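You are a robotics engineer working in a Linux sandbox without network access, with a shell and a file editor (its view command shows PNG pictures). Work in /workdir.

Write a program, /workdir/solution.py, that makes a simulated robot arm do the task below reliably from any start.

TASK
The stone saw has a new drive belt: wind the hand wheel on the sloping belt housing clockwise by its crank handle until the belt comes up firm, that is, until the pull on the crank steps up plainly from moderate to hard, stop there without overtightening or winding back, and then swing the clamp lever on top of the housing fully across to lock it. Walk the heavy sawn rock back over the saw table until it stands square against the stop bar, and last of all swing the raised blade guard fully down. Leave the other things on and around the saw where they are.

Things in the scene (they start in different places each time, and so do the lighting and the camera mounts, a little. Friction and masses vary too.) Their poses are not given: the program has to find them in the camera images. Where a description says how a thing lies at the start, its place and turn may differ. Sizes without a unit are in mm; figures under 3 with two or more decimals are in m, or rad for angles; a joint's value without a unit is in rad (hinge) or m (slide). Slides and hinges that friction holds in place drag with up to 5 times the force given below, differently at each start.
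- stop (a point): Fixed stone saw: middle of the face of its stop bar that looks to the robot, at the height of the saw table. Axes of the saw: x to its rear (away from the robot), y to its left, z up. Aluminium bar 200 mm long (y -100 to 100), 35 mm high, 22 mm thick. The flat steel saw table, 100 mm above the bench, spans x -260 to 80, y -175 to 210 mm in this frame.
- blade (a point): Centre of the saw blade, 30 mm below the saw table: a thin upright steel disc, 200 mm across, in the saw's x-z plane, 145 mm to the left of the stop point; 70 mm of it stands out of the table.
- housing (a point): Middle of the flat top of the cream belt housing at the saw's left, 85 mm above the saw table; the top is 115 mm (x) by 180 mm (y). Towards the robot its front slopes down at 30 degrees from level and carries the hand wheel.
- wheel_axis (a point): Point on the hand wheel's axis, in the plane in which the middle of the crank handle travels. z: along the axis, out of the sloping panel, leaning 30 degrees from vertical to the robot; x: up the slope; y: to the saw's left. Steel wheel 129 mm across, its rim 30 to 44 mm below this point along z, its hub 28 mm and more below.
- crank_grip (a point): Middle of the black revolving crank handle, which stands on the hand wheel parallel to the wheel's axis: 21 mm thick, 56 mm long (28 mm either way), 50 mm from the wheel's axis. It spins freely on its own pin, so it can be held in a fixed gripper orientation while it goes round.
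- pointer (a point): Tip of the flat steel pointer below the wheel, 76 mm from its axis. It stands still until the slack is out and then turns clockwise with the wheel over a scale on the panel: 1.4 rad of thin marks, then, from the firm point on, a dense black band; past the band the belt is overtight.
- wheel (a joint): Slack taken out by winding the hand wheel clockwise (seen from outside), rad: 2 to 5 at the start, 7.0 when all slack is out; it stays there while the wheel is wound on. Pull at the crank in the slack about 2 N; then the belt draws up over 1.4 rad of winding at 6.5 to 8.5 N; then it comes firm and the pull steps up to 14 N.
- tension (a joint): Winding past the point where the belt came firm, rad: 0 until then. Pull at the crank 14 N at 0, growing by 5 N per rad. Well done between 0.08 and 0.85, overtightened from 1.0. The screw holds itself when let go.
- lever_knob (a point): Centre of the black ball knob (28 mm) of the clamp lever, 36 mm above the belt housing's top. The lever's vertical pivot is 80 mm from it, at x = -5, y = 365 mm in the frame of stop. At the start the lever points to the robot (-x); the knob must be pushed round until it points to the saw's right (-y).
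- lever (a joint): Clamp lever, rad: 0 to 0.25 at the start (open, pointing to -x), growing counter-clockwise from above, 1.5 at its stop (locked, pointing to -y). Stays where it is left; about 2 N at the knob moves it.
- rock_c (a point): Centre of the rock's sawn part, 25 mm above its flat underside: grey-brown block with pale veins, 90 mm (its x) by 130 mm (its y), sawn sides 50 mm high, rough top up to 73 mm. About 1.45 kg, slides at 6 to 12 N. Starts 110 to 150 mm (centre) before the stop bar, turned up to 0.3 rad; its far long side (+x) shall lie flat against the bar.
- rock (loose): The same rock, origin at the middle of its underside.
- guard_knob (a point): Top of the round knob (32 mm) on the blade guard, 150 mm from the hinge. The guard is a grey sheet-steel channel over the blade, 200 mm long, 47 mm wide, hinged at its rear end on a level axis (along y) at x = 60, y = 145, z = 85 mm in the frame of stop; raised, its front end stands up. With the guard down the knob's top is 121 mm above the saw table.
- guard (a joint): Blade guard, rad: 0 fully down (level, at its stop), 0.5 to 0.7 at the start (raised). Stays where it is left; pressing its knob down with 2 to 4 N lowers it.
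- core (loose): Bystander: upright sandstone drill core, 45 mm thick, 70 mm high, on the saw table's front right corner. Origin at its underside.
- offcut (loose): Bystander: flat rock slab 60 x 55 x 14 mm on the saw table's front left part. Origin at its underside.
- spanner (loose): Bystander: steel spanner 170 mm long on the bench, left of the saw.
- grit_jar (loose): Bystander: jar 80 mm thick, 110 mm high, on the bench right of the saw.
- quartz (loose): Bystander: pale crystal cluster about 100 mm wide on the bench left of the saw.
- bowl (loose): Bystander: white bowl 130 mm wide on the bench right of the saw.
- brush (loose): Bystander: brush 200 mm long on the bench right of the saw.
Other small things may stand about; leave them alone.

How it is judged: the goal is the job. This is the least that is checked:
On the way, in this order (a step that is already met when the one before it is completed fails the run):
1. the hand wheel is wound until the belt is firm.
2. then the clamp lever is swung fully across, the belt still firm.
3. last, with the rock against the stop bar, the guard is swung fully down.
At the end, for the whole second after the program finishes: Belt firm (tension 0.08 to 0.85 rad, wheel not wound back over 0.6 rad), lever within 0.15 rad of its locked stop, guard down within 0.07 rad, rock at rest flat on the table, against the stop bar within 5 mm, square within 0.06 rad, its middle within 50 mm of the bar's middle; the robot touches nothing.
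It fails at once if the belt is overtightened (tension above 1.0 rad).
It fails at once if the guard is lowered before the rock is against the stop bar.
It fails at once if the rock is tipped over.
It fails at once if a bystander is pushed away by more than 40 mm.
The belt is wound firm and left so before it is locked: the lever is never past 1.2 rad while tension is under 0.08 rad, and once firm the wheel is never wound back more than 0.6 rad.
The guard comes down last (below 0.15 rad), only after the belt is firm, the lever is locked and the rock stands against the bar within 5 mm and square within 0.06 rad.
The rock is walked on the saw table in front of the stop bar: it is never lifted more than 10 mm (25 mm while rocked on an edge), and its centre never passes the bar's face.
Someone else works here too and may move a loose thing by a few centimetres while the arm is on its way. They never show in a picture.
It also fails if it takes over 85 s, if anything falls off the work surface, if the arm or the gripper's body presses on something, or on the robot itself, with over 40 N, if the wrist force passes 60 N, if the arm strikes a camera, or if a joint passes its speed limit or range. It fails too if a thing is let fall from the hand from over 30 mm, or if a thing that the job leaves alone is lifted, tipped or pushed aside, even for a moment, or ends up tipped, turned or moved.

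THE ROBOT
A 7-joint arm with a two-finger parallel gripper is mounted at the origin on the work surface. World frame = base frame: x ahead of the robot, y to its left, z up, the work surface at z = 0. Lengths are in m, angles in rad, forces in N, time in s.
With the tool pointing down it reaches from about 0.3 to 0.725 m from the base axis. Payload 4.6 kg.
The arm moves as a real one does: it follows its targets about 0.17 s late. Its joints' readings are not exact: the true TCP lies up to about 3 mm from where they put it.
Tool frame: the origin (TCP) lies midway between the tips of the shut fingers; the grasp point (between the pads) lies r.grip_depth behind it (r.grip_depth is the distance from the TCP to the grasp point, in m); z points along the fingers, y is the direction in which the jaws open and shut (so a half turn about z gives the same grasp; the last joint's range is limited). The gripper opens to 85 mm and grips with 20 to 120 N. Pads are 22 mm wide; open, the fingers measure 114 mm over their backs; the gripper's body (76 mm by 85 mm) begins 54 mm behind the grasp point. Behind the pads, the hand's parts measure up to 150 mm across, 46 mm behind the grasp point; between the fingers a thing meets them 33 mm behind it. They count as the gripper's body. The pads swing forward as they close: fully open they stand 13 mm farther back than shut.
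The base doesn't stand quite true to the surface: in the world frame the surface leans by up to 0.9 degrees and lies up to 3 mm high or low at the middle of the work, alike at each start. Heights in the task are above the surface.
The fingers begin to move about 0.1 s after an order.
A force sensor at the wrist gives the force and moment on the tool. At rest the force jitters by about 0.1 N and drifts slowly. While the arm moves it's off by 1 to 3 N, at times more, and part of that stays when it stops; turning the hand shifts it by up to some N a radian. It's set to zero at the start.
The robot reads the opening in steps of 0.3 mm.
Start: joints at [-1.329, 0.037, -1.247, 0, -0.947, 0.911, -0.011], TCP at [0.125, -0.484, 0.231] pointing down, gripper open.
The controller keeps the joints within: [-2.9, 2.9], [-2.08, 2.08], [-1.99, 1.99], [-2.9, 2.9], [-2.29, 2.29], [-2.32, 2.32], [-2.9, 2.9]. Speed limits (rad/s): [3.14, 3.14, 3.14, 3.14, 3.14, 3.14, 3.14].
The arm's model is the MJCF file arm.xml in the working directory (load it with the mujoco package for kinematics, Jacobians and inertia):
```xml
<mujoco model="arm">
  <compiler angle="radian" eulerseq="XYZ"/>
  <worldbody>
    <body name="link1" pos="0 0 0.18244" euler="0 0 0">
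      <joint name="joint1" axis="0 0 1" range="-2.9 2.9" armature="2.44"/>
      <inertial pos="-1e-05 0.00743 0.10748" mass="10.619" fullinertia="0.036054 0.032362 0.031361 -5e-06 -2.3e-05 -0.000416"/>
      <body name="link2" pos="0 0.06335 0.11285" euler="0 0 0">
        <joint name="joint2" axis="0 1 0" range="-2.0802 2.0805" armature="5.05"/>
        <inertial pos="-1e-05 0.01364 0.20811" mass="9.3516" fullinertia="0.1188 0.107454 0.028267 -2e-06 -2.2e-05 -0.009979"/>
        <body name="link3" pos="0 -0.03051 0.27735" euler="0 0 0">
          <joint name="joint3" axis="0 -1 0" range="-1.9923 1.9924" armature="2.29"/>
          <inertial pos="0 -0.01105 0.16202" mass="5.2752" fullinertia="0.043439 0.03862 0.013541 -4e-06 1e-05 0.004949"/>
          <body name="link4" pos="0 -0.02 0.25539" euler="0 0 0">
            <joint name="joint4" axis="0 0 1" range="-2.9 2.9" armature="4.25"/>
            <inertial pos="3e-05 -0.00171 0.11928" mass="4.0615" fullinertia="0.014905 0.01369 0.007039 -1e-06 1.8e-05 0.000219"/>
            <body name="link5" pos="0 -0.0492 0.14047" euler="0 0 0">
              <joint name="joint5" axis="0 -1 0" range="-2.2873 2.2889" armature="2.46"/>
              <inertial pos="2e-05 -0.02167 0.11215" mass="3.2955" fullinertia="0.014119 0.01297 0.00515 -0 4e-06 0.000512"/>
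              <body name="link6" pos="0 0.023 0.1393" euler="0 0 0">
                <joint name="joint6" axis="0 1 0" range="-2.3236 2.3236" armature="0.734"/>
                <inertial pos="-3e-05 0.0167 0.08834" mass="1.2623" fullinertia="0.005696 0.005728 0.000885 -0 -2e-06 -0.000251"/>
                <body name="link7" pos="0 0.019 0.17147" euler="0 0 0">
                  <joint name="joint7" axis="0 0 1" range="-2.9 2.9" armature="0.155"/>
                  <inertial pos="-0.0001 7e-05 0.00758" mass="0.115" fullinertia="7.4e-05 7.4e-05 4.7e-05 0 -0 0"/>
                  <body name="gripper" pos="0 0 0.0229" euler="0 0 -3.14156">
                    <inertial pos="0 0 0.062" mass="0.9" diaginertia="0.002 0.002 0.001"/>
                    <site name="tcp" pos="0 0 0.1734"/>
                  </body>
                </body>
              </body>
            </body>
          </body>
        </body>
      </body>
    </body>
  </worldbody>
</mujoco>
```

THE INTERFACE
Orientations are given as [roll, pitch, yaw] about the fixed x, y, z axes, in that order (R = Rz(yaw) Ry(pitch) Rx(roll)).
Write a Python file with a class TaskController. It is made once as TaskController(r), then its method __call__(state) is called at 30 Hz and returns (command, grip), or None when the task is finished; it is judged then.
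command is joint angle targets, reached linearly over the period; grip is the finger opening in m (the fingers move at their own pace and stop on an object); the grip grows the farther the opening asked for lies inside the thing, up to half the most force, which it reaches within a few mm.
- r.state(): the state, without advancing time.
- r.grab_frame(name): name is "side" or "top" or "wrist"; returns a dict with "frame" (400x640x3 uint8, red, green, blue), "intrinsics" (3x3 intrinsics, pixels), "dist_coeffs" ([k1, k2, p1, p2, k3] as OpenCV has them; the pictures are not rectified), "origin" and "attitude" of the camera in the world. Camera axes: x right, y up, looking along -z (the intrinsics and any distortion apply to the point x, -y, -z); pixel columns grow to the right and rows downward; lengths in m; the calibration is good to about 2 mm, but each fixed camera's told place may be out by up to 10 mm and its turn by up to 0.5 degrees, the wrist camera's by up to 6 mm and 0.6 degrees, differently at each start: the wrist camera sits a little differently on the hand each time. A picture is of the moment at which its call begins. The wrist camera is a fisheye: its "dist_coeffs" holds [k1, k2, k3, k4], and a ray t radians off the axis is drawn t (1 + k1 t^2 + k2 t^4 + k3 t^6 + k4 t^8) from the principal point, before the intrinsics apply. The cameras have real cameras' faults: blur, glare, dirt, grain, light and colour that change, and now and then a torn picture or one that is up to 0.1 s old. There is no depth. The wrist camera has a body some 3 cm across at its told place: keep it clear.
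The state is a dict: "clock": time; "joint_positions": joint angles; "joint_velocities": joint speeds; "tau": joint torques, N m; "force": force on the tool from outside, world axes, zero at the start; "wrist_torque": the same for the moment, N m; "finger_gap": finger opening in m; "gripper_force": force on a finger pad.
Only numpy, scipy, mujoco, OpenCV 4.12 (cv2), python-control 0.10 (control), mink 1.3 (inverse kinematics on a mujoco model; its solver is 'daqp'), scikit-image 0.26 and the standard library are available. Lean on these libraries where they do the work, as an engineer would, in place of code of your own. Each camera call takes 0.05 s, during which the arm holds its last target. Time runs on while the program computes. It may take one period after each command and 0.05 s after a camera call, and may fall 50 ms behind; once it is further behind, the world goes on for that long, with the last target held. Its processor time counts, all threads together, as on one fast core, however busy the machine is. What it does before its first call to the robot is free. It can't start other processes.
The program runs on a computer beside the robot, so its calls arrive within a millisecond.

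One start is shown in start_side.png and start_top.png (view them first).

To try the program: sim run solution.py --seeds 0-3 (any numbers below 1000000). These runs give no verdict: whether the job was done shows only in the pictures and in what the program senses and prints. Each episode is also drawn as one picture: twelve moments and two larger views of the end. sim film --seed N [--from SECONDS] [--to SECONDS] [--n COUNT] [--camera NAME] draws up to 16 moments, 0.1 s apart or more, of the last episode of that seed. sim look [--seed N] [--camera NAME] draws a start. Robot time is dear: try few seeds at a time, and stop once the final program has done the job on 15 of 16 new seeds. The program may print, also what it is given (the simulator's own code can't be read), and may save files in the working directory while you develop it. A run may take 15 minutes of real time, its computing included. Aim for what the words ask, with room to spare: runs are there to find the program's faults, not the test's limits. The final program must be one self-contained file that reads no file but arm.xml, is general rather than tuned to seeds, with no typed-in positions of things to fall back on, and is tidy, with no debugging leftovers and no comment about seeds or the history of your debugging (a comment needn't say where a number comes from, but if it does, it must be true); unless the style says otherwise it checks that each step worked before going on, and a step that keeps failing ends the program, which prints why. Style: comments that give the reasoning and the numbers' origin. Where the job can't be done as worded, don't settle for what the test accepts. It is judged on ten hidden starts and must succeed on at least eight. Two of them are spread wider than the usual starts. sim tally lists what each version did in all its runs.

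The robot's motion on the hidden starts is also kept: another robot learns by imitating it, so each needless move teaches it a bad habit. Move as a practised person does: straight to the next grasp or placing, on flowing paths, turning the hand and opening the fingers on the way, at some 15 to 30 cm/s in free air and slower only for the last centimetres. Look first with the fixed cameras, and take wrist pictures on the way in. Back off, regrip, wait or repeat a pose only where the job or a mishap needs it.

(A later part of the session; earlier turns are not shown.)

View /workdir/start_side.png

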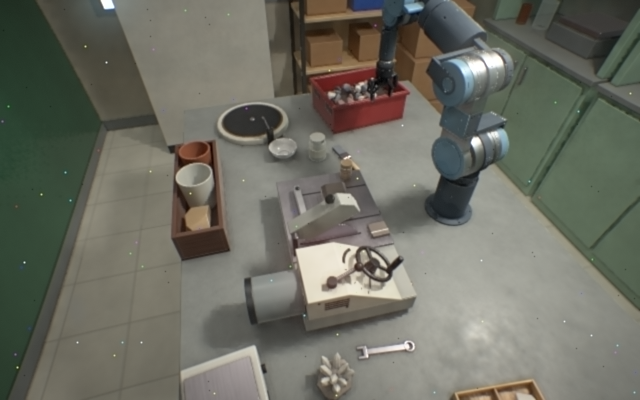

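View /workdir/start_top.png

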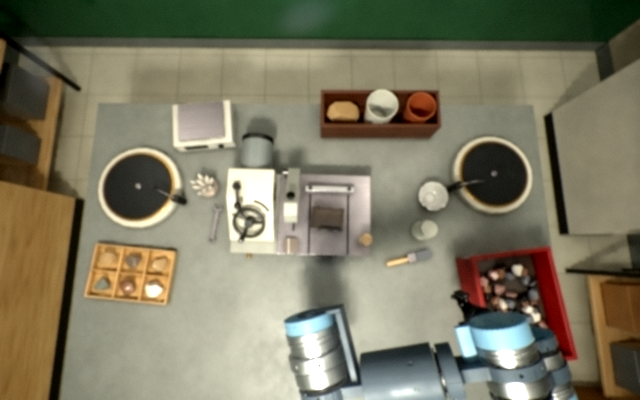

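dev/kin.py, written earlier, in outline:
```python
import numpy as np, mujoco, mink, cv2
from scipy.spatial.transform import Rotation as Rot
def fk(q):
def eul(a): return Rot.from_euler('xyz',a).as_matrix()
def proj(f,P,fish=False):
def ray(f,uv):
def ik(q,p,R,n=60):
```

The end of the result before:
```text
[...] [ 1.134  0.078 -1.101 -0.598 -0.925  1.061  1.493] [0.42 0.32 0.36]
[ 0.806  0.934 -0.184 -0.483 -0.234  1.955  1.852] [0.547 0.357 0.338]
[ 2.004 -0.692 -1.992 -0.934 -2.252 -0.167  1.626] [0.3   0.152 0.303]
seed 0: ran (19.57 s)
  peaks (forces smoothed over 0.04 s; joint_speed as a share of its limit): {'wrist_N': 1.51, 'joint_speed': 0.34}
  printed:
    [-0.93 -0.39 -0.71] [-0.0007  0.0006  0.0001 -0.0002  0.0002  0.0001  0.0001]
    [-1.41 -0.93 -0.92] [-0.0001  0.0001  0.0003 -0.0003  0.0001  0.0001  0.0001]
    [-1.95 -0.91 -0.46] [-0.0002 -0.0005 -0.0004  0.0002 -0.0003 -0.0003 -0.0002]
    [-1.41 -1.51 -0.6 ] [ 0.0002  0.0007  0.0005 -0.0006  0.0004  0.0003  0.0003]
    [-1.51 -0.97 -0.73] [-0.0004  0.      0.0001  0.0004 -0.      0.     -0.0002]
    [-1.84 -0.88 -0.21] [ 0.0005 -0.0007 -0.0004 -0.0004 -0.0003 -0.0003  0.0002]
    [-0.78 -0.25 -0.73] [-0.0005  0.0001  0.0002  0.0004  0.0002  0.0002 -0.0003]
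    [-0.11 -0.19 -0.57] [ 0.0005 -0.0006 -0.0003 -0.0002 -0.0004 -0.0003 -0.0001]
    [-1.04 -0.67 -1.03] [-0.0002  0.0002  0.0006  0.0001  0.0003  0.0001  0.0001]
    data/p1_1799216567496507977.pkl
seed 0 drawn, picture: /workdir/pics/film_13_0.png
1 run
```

```bash
cd /workdir; python - <<'E'
import pickle,glob,cv2,numpy as np
d=pickle.load(open(glob.glob('data/p1_*')[0],'rb'))
T=[f['frame'][:,:,::-1] for f in d[3:]]
cv2.imwrite('/tmp/a.png',np.vstack([np.hstack(T[i:i+3]) for i in (0,3,6)]))
E
```

View /tmp/a.png

View /workdir/pics/film_13_0.png

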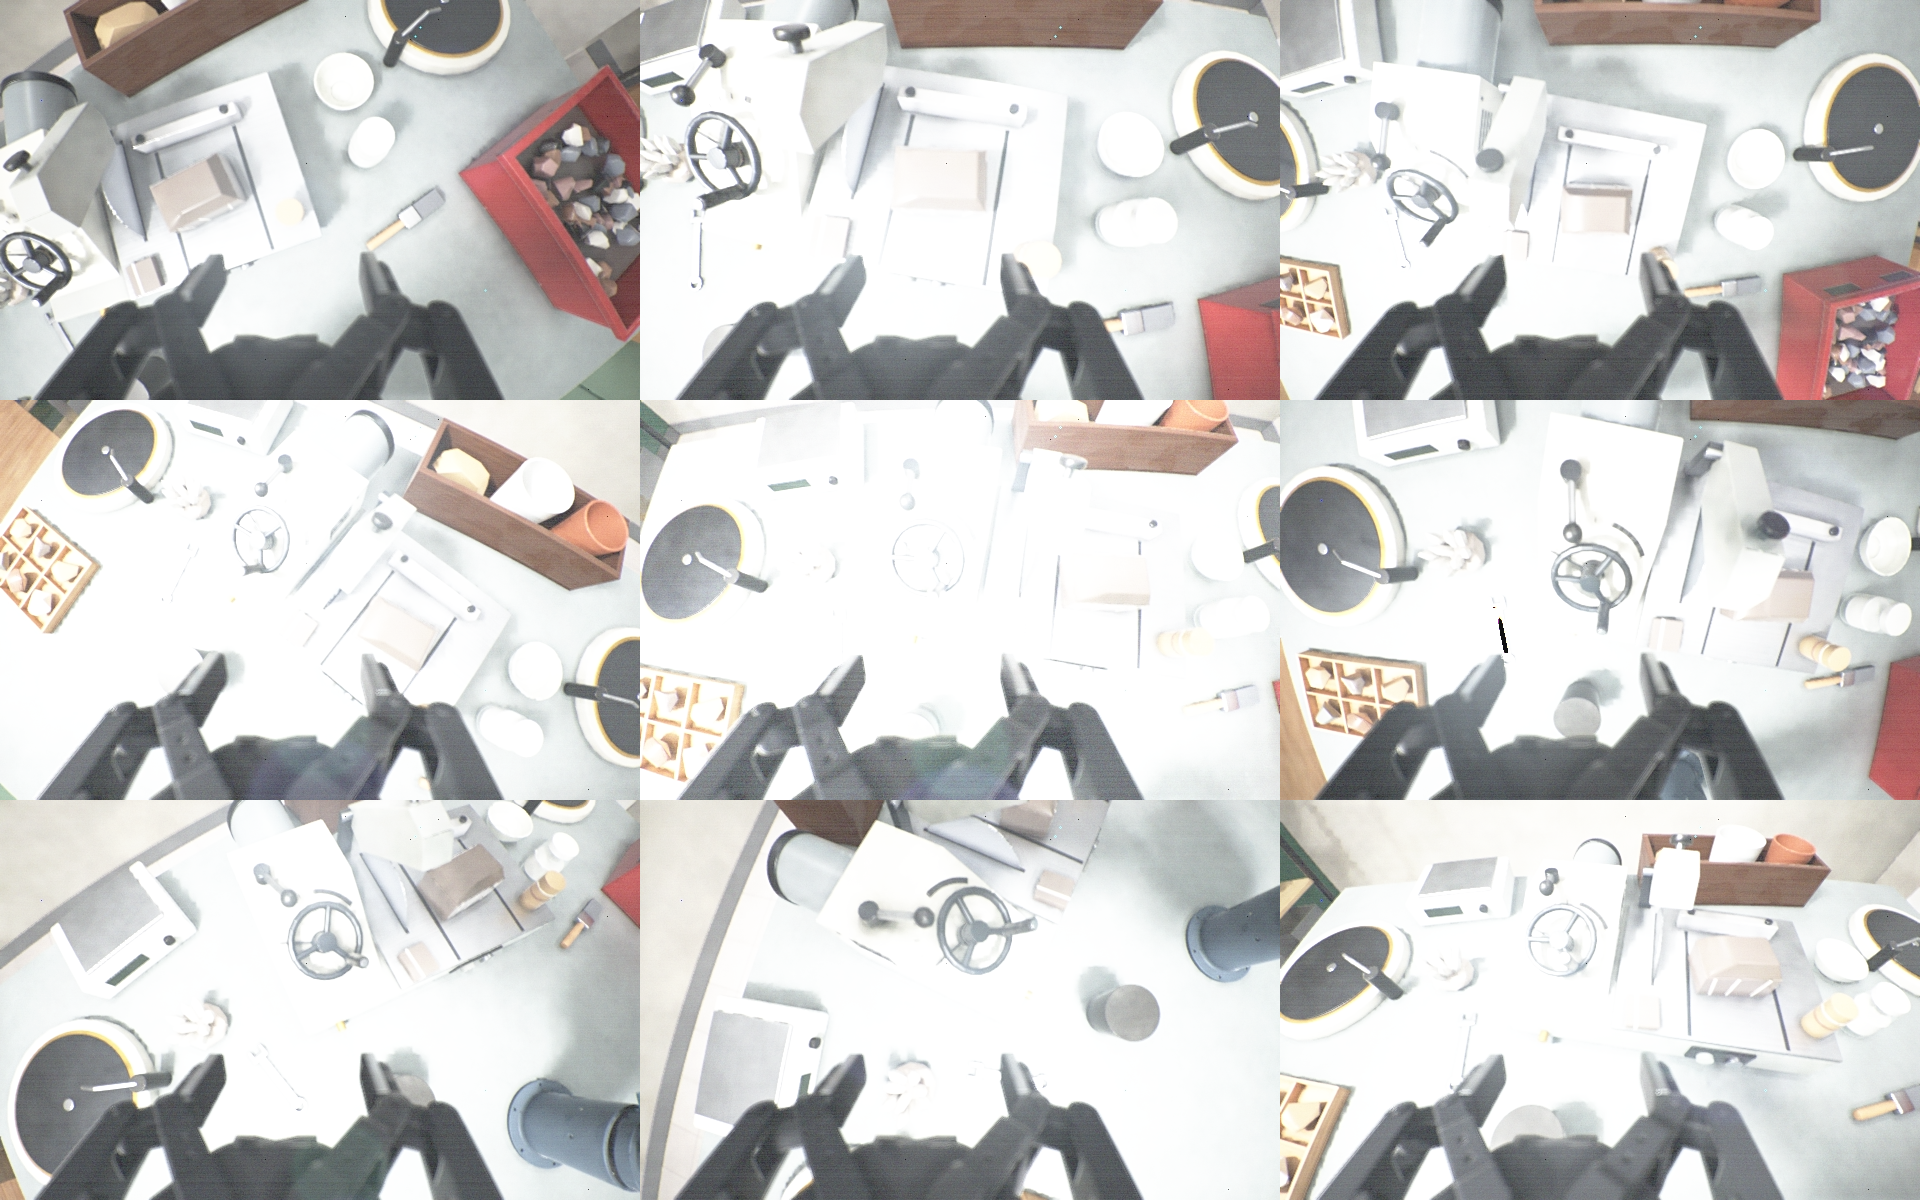

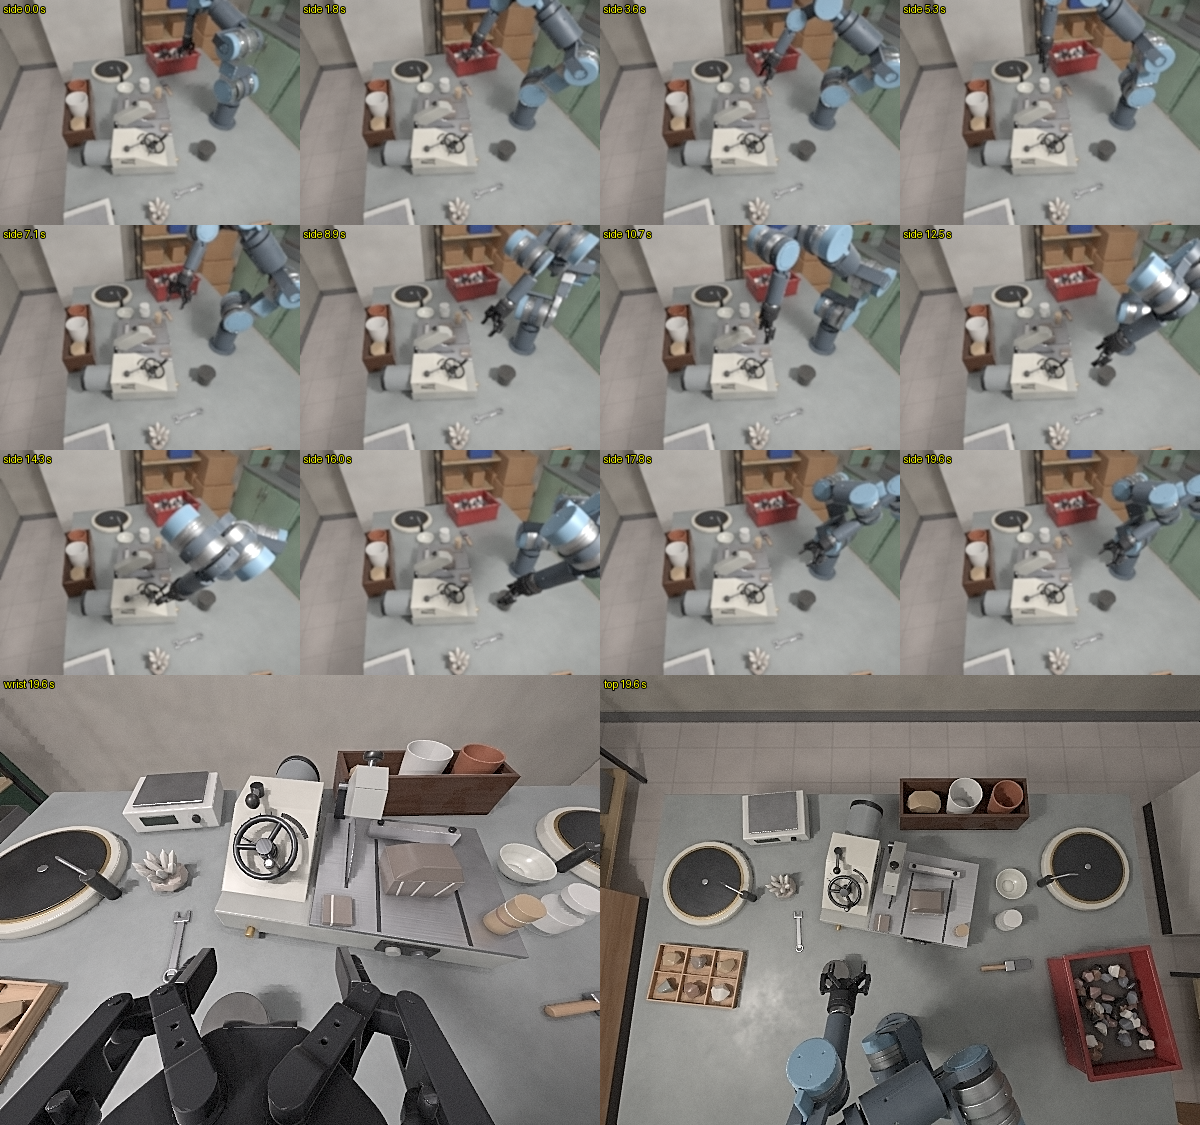

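```bash
cd /workdir; cat > dev/zoom.py <<'E'
import cv2,numpy as np
def zoom(img,b,s,gamma=1):
    i=img[b[1]:b[3],b[0]:b[2],::-1]; i=(255*(i/255.)**gamma).astype(np.uint8)
    i=cv2.resize(i,None,fx=s,fy=s,interpolation=cv2.INTER_CUBIC)
    for x in range(-(-b[0]//20)*20,b[2],20):
        X=int((x-b[0]+.5)*s); cv2.line(i,(X,0),(X,8),(0,0,255)); cv2.putText(i,str(x),(X-12,20),0,.4,(0,0,255))
        for y in range(-(-b[1]//20)*20,b[3],20):
            Y=int((y-b[1]+.5)*s); cv2.circle(i,(X,Y),1,(0,0,255),-1); cv2.putText(i,str(y),(0,Y+4),0,.4,(0,0,255))
    return i
E
python - <<'E'
import sys; sys.path.insert(0,'dev')
from zoom import *
import pickle,glob
d=pickle.load(open(glob.glob('data/p1_*')[0],'rb'))
cv2.imwrite('/tmp/a.png',np.hstack([zoom(d[8]['frame'],(240,0,600,280),4,2.5)]))
cv2.imwrite('/tmp/b.png',np.hstack([zoom(d[0]['frame'],(220,140,440,340),6,1)]))
cv2.imwrite('/tmp/c.png',np.hstack([zoom(d[5]['frame'],(70,40,450,290),4,2.5)]))
cv2.imwrite('/tmp/d.png',np.hstack([zoom(d[4]['frame'],(20,0,450,300),4,2.5)]))
E
```

View /tmp/a.png

View /tmp/b.png

View /tmp/c.png

View /tmp/d.png

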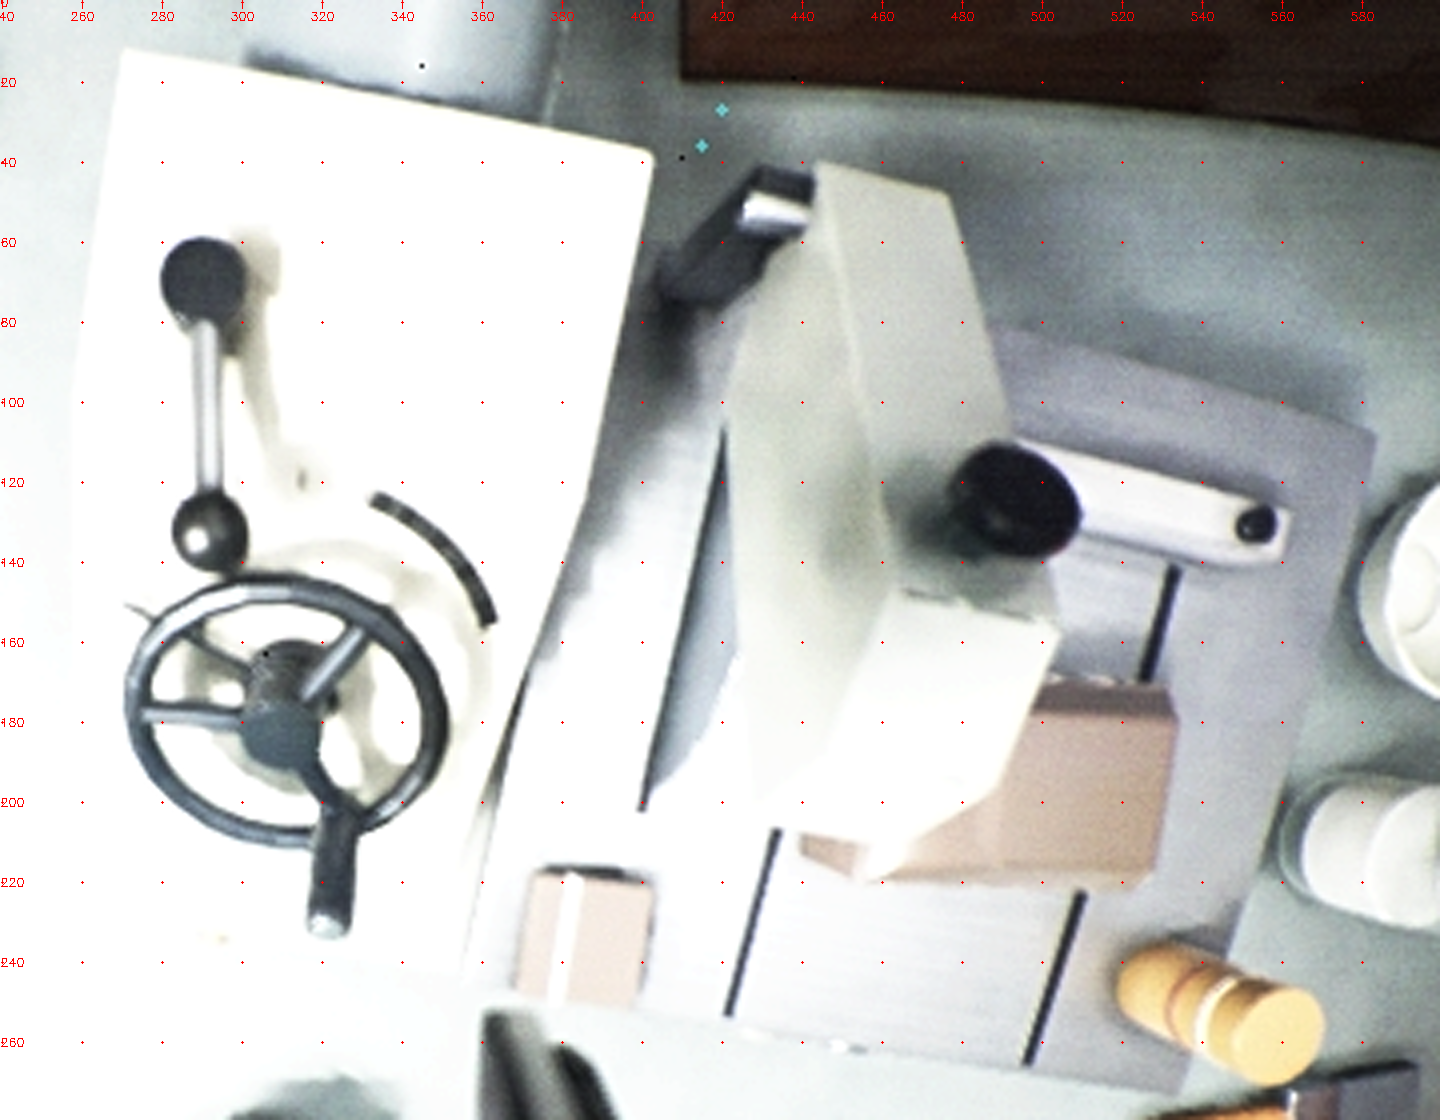

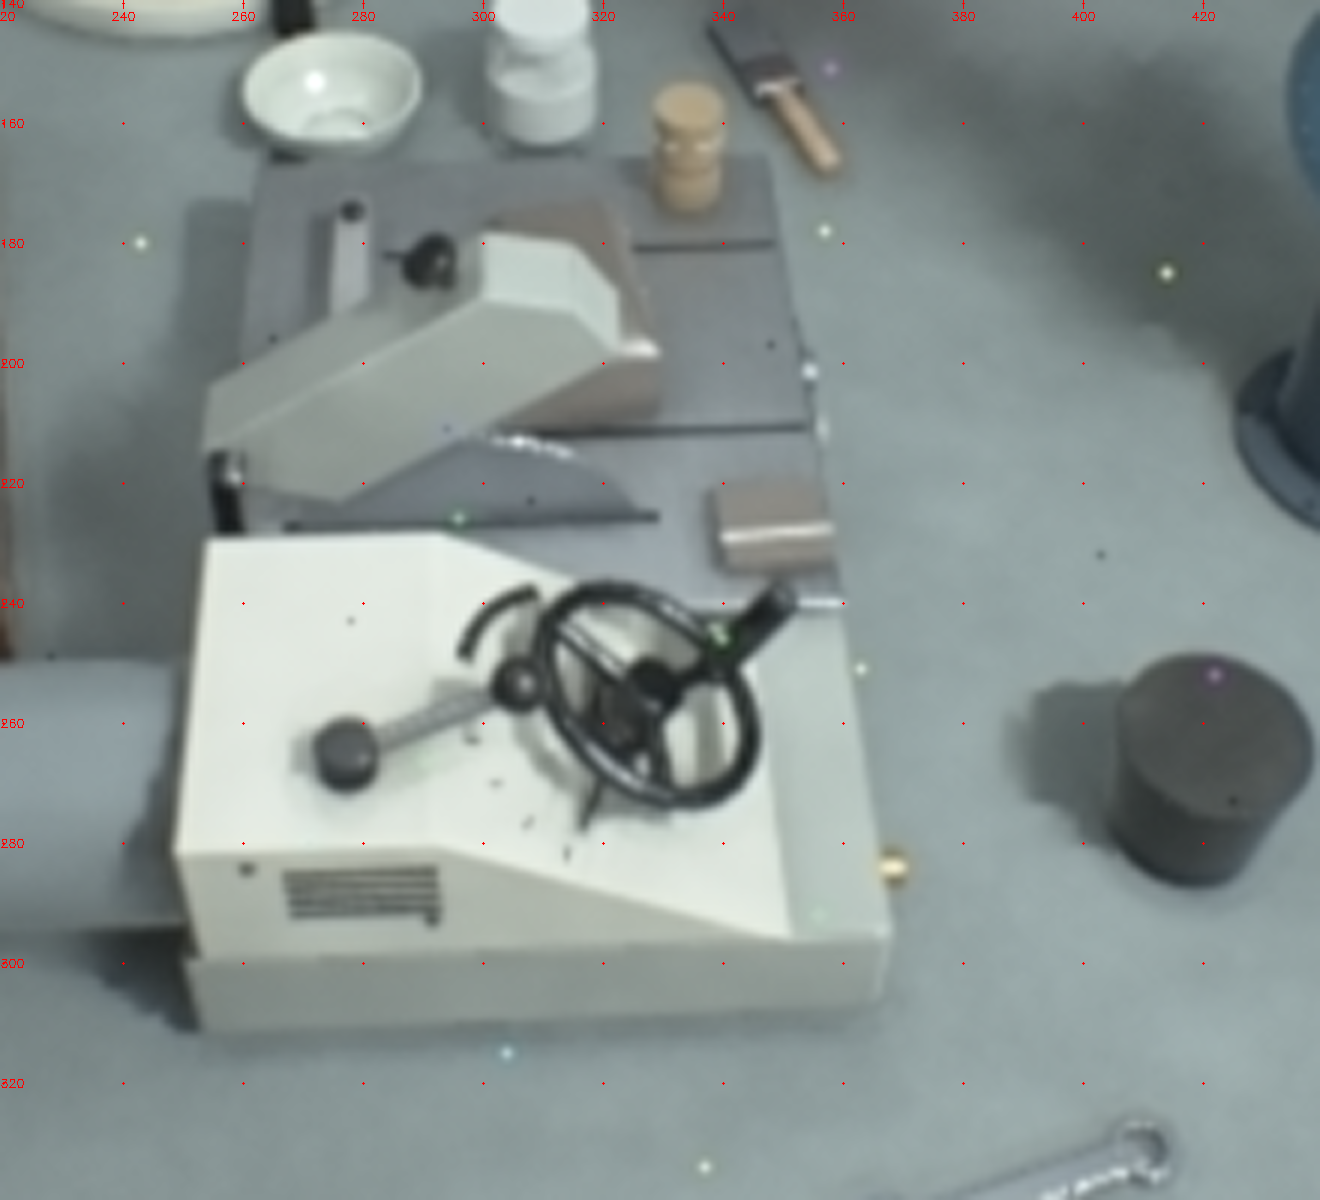

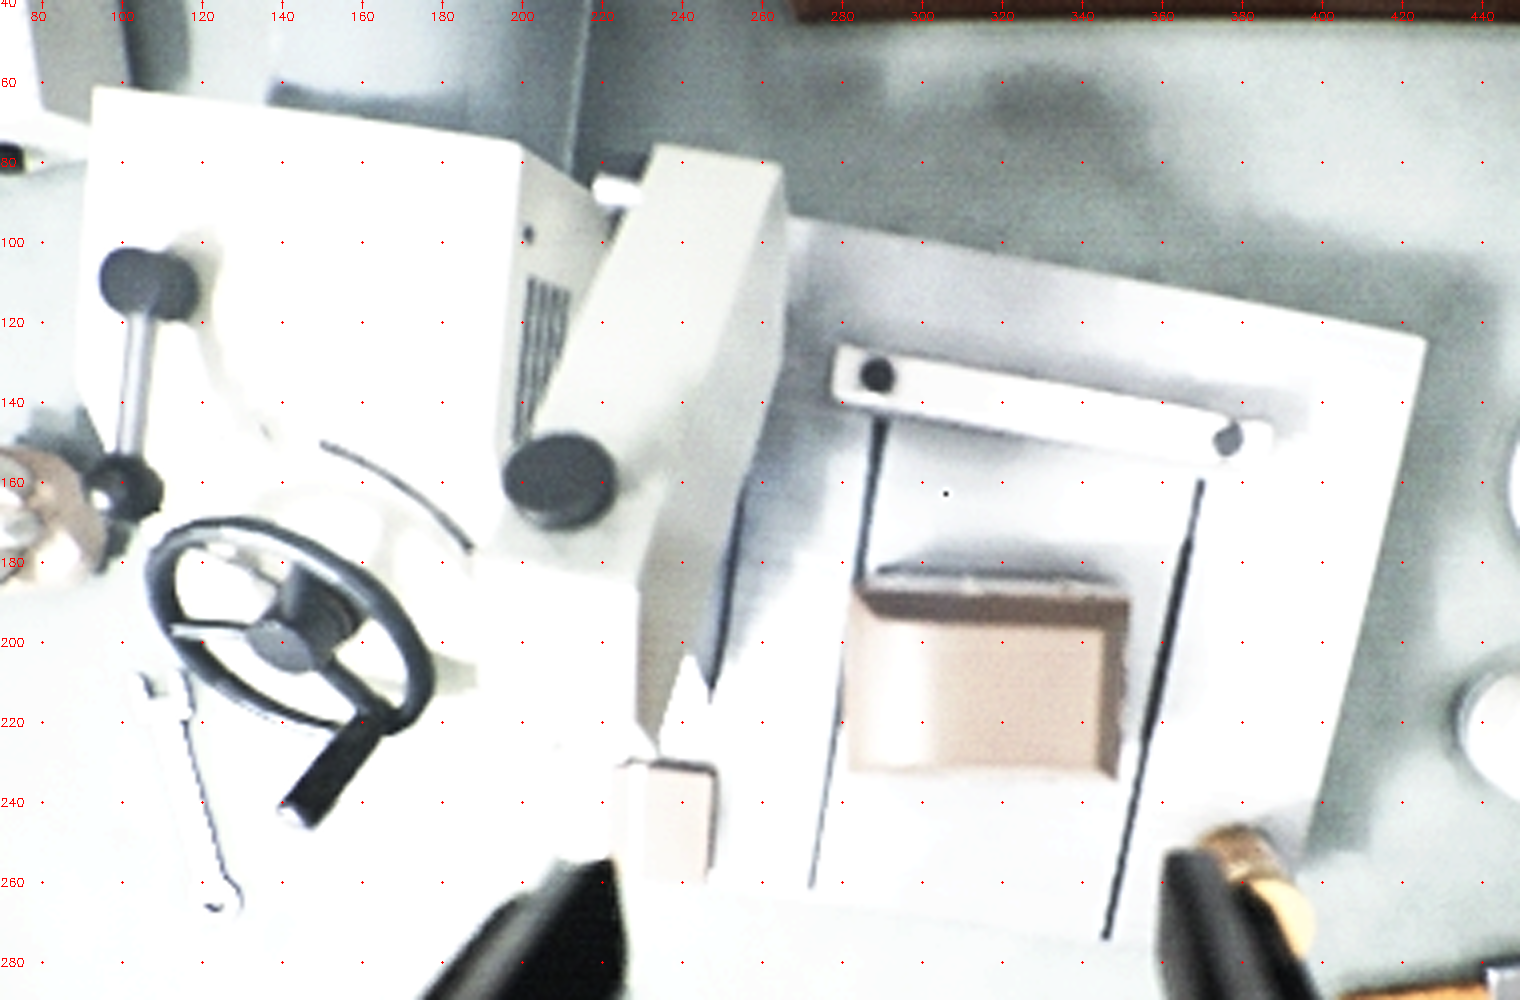

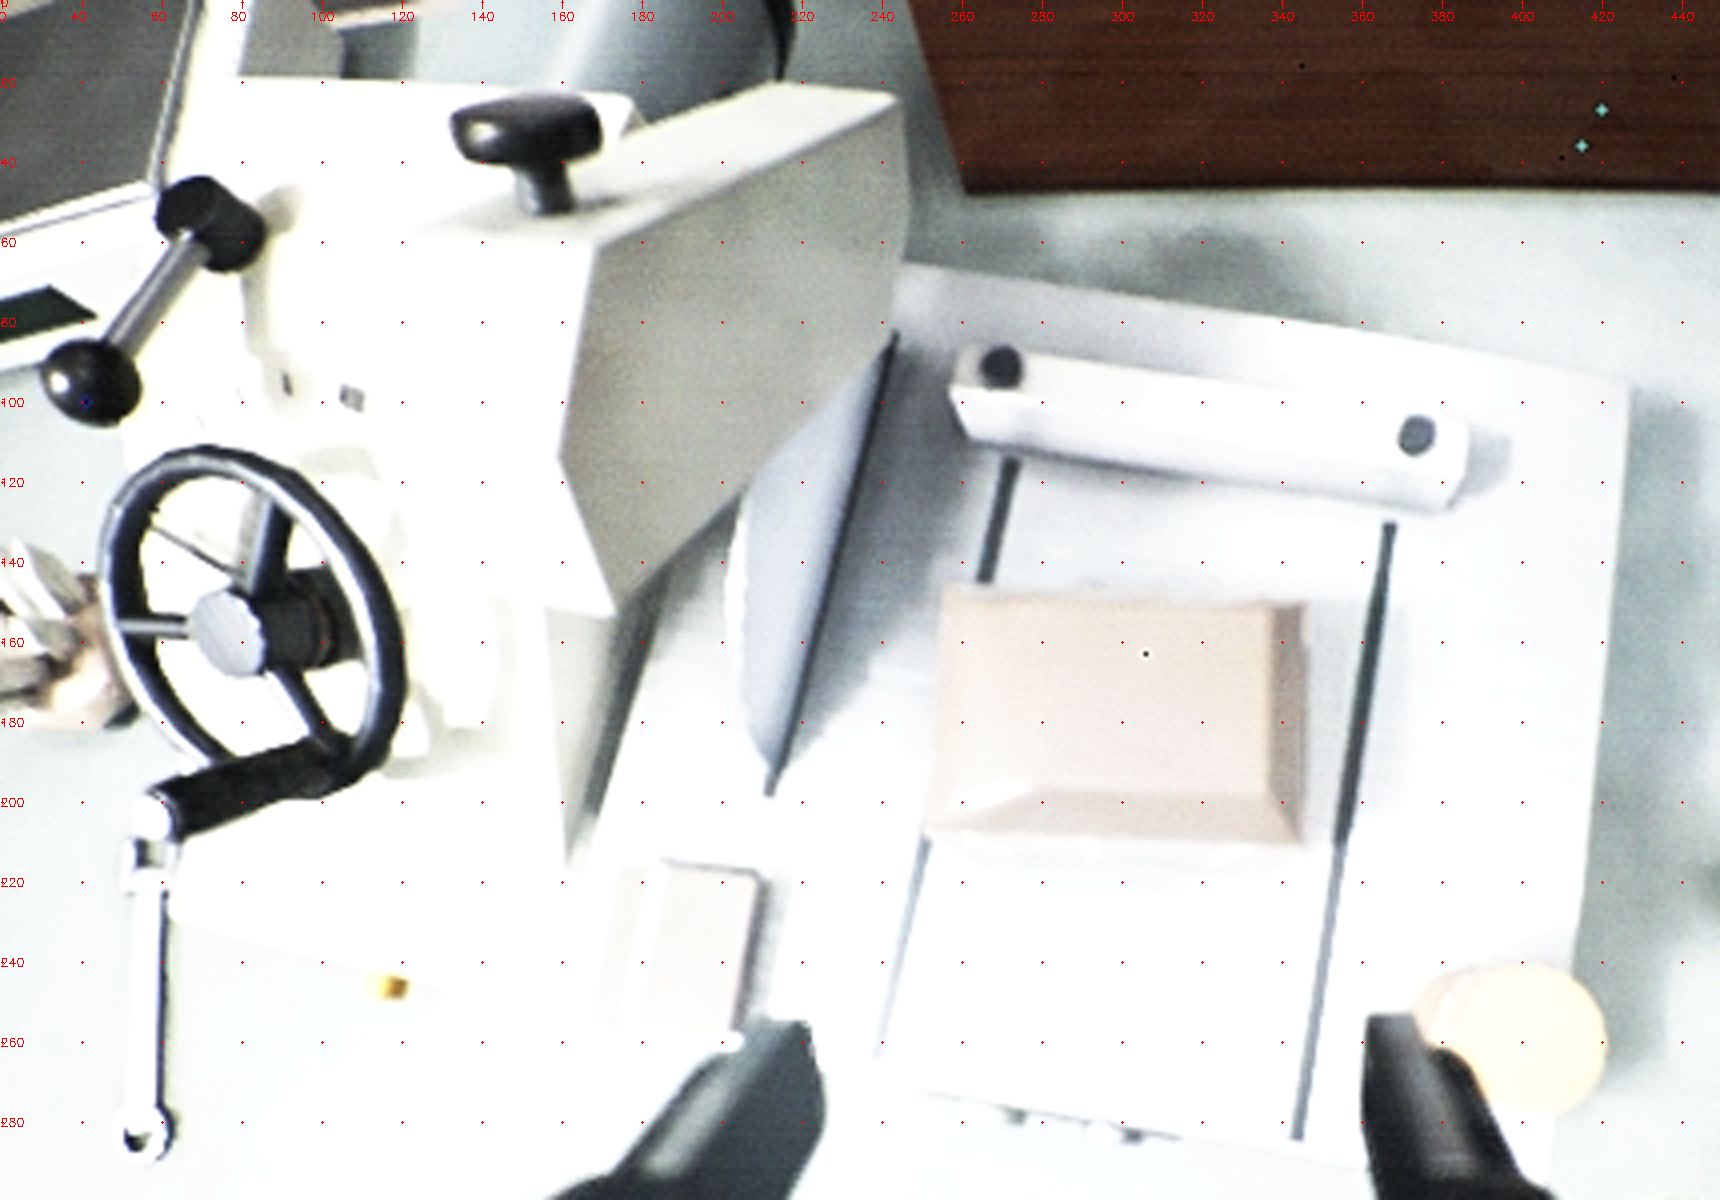

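```bash
cd /workdir; cat > dev/ba.py <<'E'
import sys; sys.path.insert(0,'dev')
from kin import *
import pickle,glob
from scipy.optimize import least_squares
np.set_printoptions(precision=1,suppress=True)
d=pickle.load(open(glob.glob('data/p1_*')[0],'rb'))
V=dict(A=(8,240,0,4),B=(0,220,140,6),C=(5,70,40,4),D=(4,20,0,4))
P=dict(h_rl=dict(A=(124,48),B=(175,851),C=(93,87)),h_rr=dict(A=(655,152),B=(207,537),C=(519,143),D=(630,95)),
h_fr=dict(B=(443,533),A=(582,515)),h_fl=dict(B=(440,847)),sl=dict(B=(792,938)),base_fl=dict(B=(890,933)),base_rl=dict(B=(186,960)),foot_fl=dict(B=(880,1000)),
piv=dict(A=(203,278),B=(346,750),C=(135,280),D=(190,205)),knob=dict(A=(210,531),B=(517,683),C=(125,487),D=(92,382)),
hub=dict(A=(281,735),B=(655,680),C=(277,645),D=(224,633)),crank=dict(A=(328,922),B=(778,598),C=(295,815),D=(152,812)),
b0=dict(A=(373,497),B=(465,660),C=(320,443)),b1=dict(A=(491,623),B=(538,593),C=(472,550)),
t_rr=dict(A=(1375,432),B=(257,160),C=(1426,340),D=(1632,387)),t_fr=dict(A=(1183,1092),B=(768,155)),
s_r=dict(A=(1028,1065),B=(775,243),C=(1106,940),D=(1297,1140)),s_l=dict(A=(728,1017),B=(808,427),C=(811,888),D=(877,1058)),
bolt_r=dict(A=(1256,523),B=(351,210),C=(1228,440),D=(1417,435)),bolt_l=dict(C=(877,375),D=(1001,366)),
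bs=dict(A=(642,811),B=(658,516),C=(710,703),D=(768,797)),bs2=dict(B=(285,526)),gk=dict(A=(1020,500),B=(432,255),C=(558,478),D=(525,112)),
g_rl=dict(A=(817,161),B=(203,450),C=(655,145),D=(778,83)),g_rr=dict(A=(948,195),B=(210,387),C=(780,167),D=(897,95)),
g_fl=dict(A=(893,592),B=(482,298),C=(478,560)),g_fr=dict(A=(1060,630),B=(483,232),C=(637,583),D=(597,245)),
g_nr=dict(B=(580,243),D=(558,458)),g_br=dict(D=(614,615),B=(618,290)),g_bl=dict(B=(620,352),A=(757,800)),g_rb=dict(B=(340,502)),
r_fr=dict(C=(1118,778),D=(1303,843),B=(608,203)),r_rr=dict(C=(1130,600),D=(1307,603),A=(1168,683)),r_rl=dict(C=(852,590),D=(942,585)),r_fl=dict(C=(848,770),D=(925,830),B=(660,352)),
r_tfr=dict(C=(1100,765),D=(1268,795)),r_trr=dict(C=(1103,628),D=(1265,603)))
n=np.nan
K=dict(t_rr=(80,-175,0),t_fr=(-260,-175,0),piv=(-5,365,n),h_rl=(n,n,85),h_rr=(n,n,85),h_fr=(n,n,85),h_fl=(n,n,85),knob=(n,n,121),s_r=(-260,n,0),s_l=(-260,n,0),bs=(n,145,0),bs2=(n,145,0),sl=(n,400,n),base_fl=(n,400,n),base_rl=(n,400,n),foot_fl=(n,400,n),g_rb=(n,168.5,n),gk=(n,145,n))
names=list(P)
def res(x):
    R=Rot.from_rotvec(x[3:6]).as_matrix(); r=[x[3]/.008,x[4]/.008,(x[2]-.1)/.002,*(x[6:18]/np.tile([.004]*3+[.005]*3,2))]
    for i,k in enumerate(names):
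        p=x[18+3*i:21+3*i]; w=x[:3]+R@p
        for v,uv in P[k].items():
            j,a,b,s=V[v]; f=dict(d[j]); e=x[6:12] if v=='B' else x[12:18]; C=eul(f['attitude'])
            f['origin']=f['origin']+C@e[:3]; f['attitude']=Rot.from_matrix(C@Rot.from_rotvec(e[3:]).as_matrix()).as_euler('xyz')
            r+=list((proj(f,w)[0]-(np.array(uv)/s+[a,b]-.5))/.6)
        if k in K: r+=[(p[c]*1e3-K[k][c])/.5 for c in range(3) if K[k][c]==K[k][c]]
    return np.array(r)
x=np.r_[.64,-.12,.1,0,0,-.15,np.zeros(12),np.tile([-.05,.15,.05],len(names))]
s=least_squares(res,x,loss='soft_l1'); x=s.x
print(x[:18]*1e3,np.sqrt(np.mean(s.fun**2)))
for i,k in enumerate(names): print(k,x[18+3*i:21+3*i]*1e3)
E
python dev/ba.py
```

```text
[ 629.  -142.4   94.2    6.3    3.9 -192.    -0.9    4.4    0.9   -1.
    1.1   -2.    -1.8    2.6   -2.2   -0.3    0.1  -18.6] 0.947956523414266
h_rl [ 68.7 406.   85.1]
h_rr [ 68.6 224.   85. ]
h_fr [-53.1 223.5  84.9]
h_fl [-47.9 408.2  85. ]
sl [-213.4  400.   -18.9]
base_fl [-261.  400.  -18.]
base_rl [ 76.7 400.  -18.2]
foot_fl [-263.5  400.   -83.4]
piv [ -5.3 365.1 102.7]
knob [-84.6 348.2 120.9]
hub [-150.3  315.9   75.2]
crank [-212.5  287.5  102.7]
b0 [-59.5 298.3  79.3]
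b1 [-95.8 242.6  57.3]
t_rr [  77.1 -175.    -0.4]
t_fr [-260.2 -175.1    0.1]
s_r [-259.3  -81.4    0.1]
s_l [-258.3   79.5   -0.1]
bolt_r [  8.5 -80.9  37.6]
bolt_l [ 8.7 80.1 38.3]
bs [-165.5  145.     0. ]
bs2 [ 41.2 145.    0. ]
gk [-46.7 145.  198.6]
g_rl [ 75.7 168.6  88.8]
g_rr [ 74.6 121.4  90.6]
g_fl [-74.7 169.  193.8]
g_fr [-73.8 121.1 192.9]
g_nr [-119.   120.4  184.1]
g_br [-142.4  121.1  150.9]
g_bl [-136.2  170.1  154.1]
g_rb [  6.8 168.5  46.2]
r_fr [-153.8  -61.    49.7]
r_rr [-69.1 -49.5  48.5]
r_rl [-86.8  77.   53.2]
r_fl [-171.7   65.5   49.6]
r_tfr [-143.4  -46.6   67.5]
r_trr [-81.4 -35.2  72.2]
```

```bash
cd /workdir; python - <<'E'
import sys; sys.path.insert(0,'dev')
from kin import *
from zoom import *
import pickle,glob
F=sorted(glob.glob('data/p0_*.pkl')); T=[]
for f in F:
    d=pickle.load(open(f,'rb'))
    print([[round(float(x['frame'].mean()),1) for x in d[n]] for n in ('side','top')],[round(float(np.abs(d[n][i]['frame'].astype(int)-d[n][0]['frame']).mean()),1) for n in ('side','top') for i in (1,2)])
for k in (0,7,10,9):
    d=pickle.load(open(F[k],'rb')); p,R=fk(d['state']['joint_positions']); w=d['wrist'][0]
    b=(130,225,450,345); s=3
    im=zoom(w['frame'],b,s,.6)
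    for sg in (1,-1):
        P=np.array([[x,sg*y,z] for x in (11,-11) for y in (42.7,50) for z in (-13,-50)])*1e-3
        uv=((proj(w,P@R.T+p)-b[:2]+.5)*s).astype(int)
        for i in range(8):
            for j in (1,2,4):
                if not i&j: cv2.line(im,tuple(uv[i]),tuple(uv[i+j]),(0,255,0))
    T.append(im)
cv2.imwrite('/tmp/a.png',np.vstack([np.hstack(T[:2]),np.hstack(T[2:])]))
E
```

View /tmp/a.png

```text
[[123.8, 124.1, 124.9], [68.2, 68.2, 68.2]] [3.1, 2.6, 1.6, 1.6]
[[119.1, 119.1, 119.1], [110.2, 110.2, 110.2]] [0.4, 0.4, 1.5, 1.5]
[[115.5, 115.3, 115.5], [54.4, 54.8, 54.2]] [0.5, 0.5, 4.1, 2.9]
[[164.6, 164.7, 164.7], [107.3, 107.3, 107.3]] [1.3, 1.3, 1.5, 1.5]
[[85.1, 84.7, 85.8], [82.1, 83.4, 82.2]] [3.5, 3.3, 8.2, 4.8]
[[92.4, 92.4, 90.7], [97.7, 97.5, 97.6]] [0.7, 1.8, 1.7, 1.6]
[[118.7, 120.8, 120.8], [68.6, 68.1, 69.4]] [7.7, 5.9, 5.9, 3.9]
[[110.5, 110.0, 111.3], [157.7, 157.5, 157.4]] [1.2, 1.1, 4.1, 4.0]
[[114.3, 113.6, 113.5], [14.4, 15.3, 14.9]] [0.9, 1.0, 4.6, 2.7]
[[141.2, 143.4, 143.0], [92.3, 92.4, 92.5]] [3.3, 2.7, 1.9, 1.6]
[[91.2, 93.5, 92.6], [122.5, 122.5, 122.5]] [7.5, 5.4, 1.6, 1.6]
[[123.2, 125.9, 131.2], [176.1, 167.3, 173.2]] [22.6, 18.9, 37.9, 21.1]
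```

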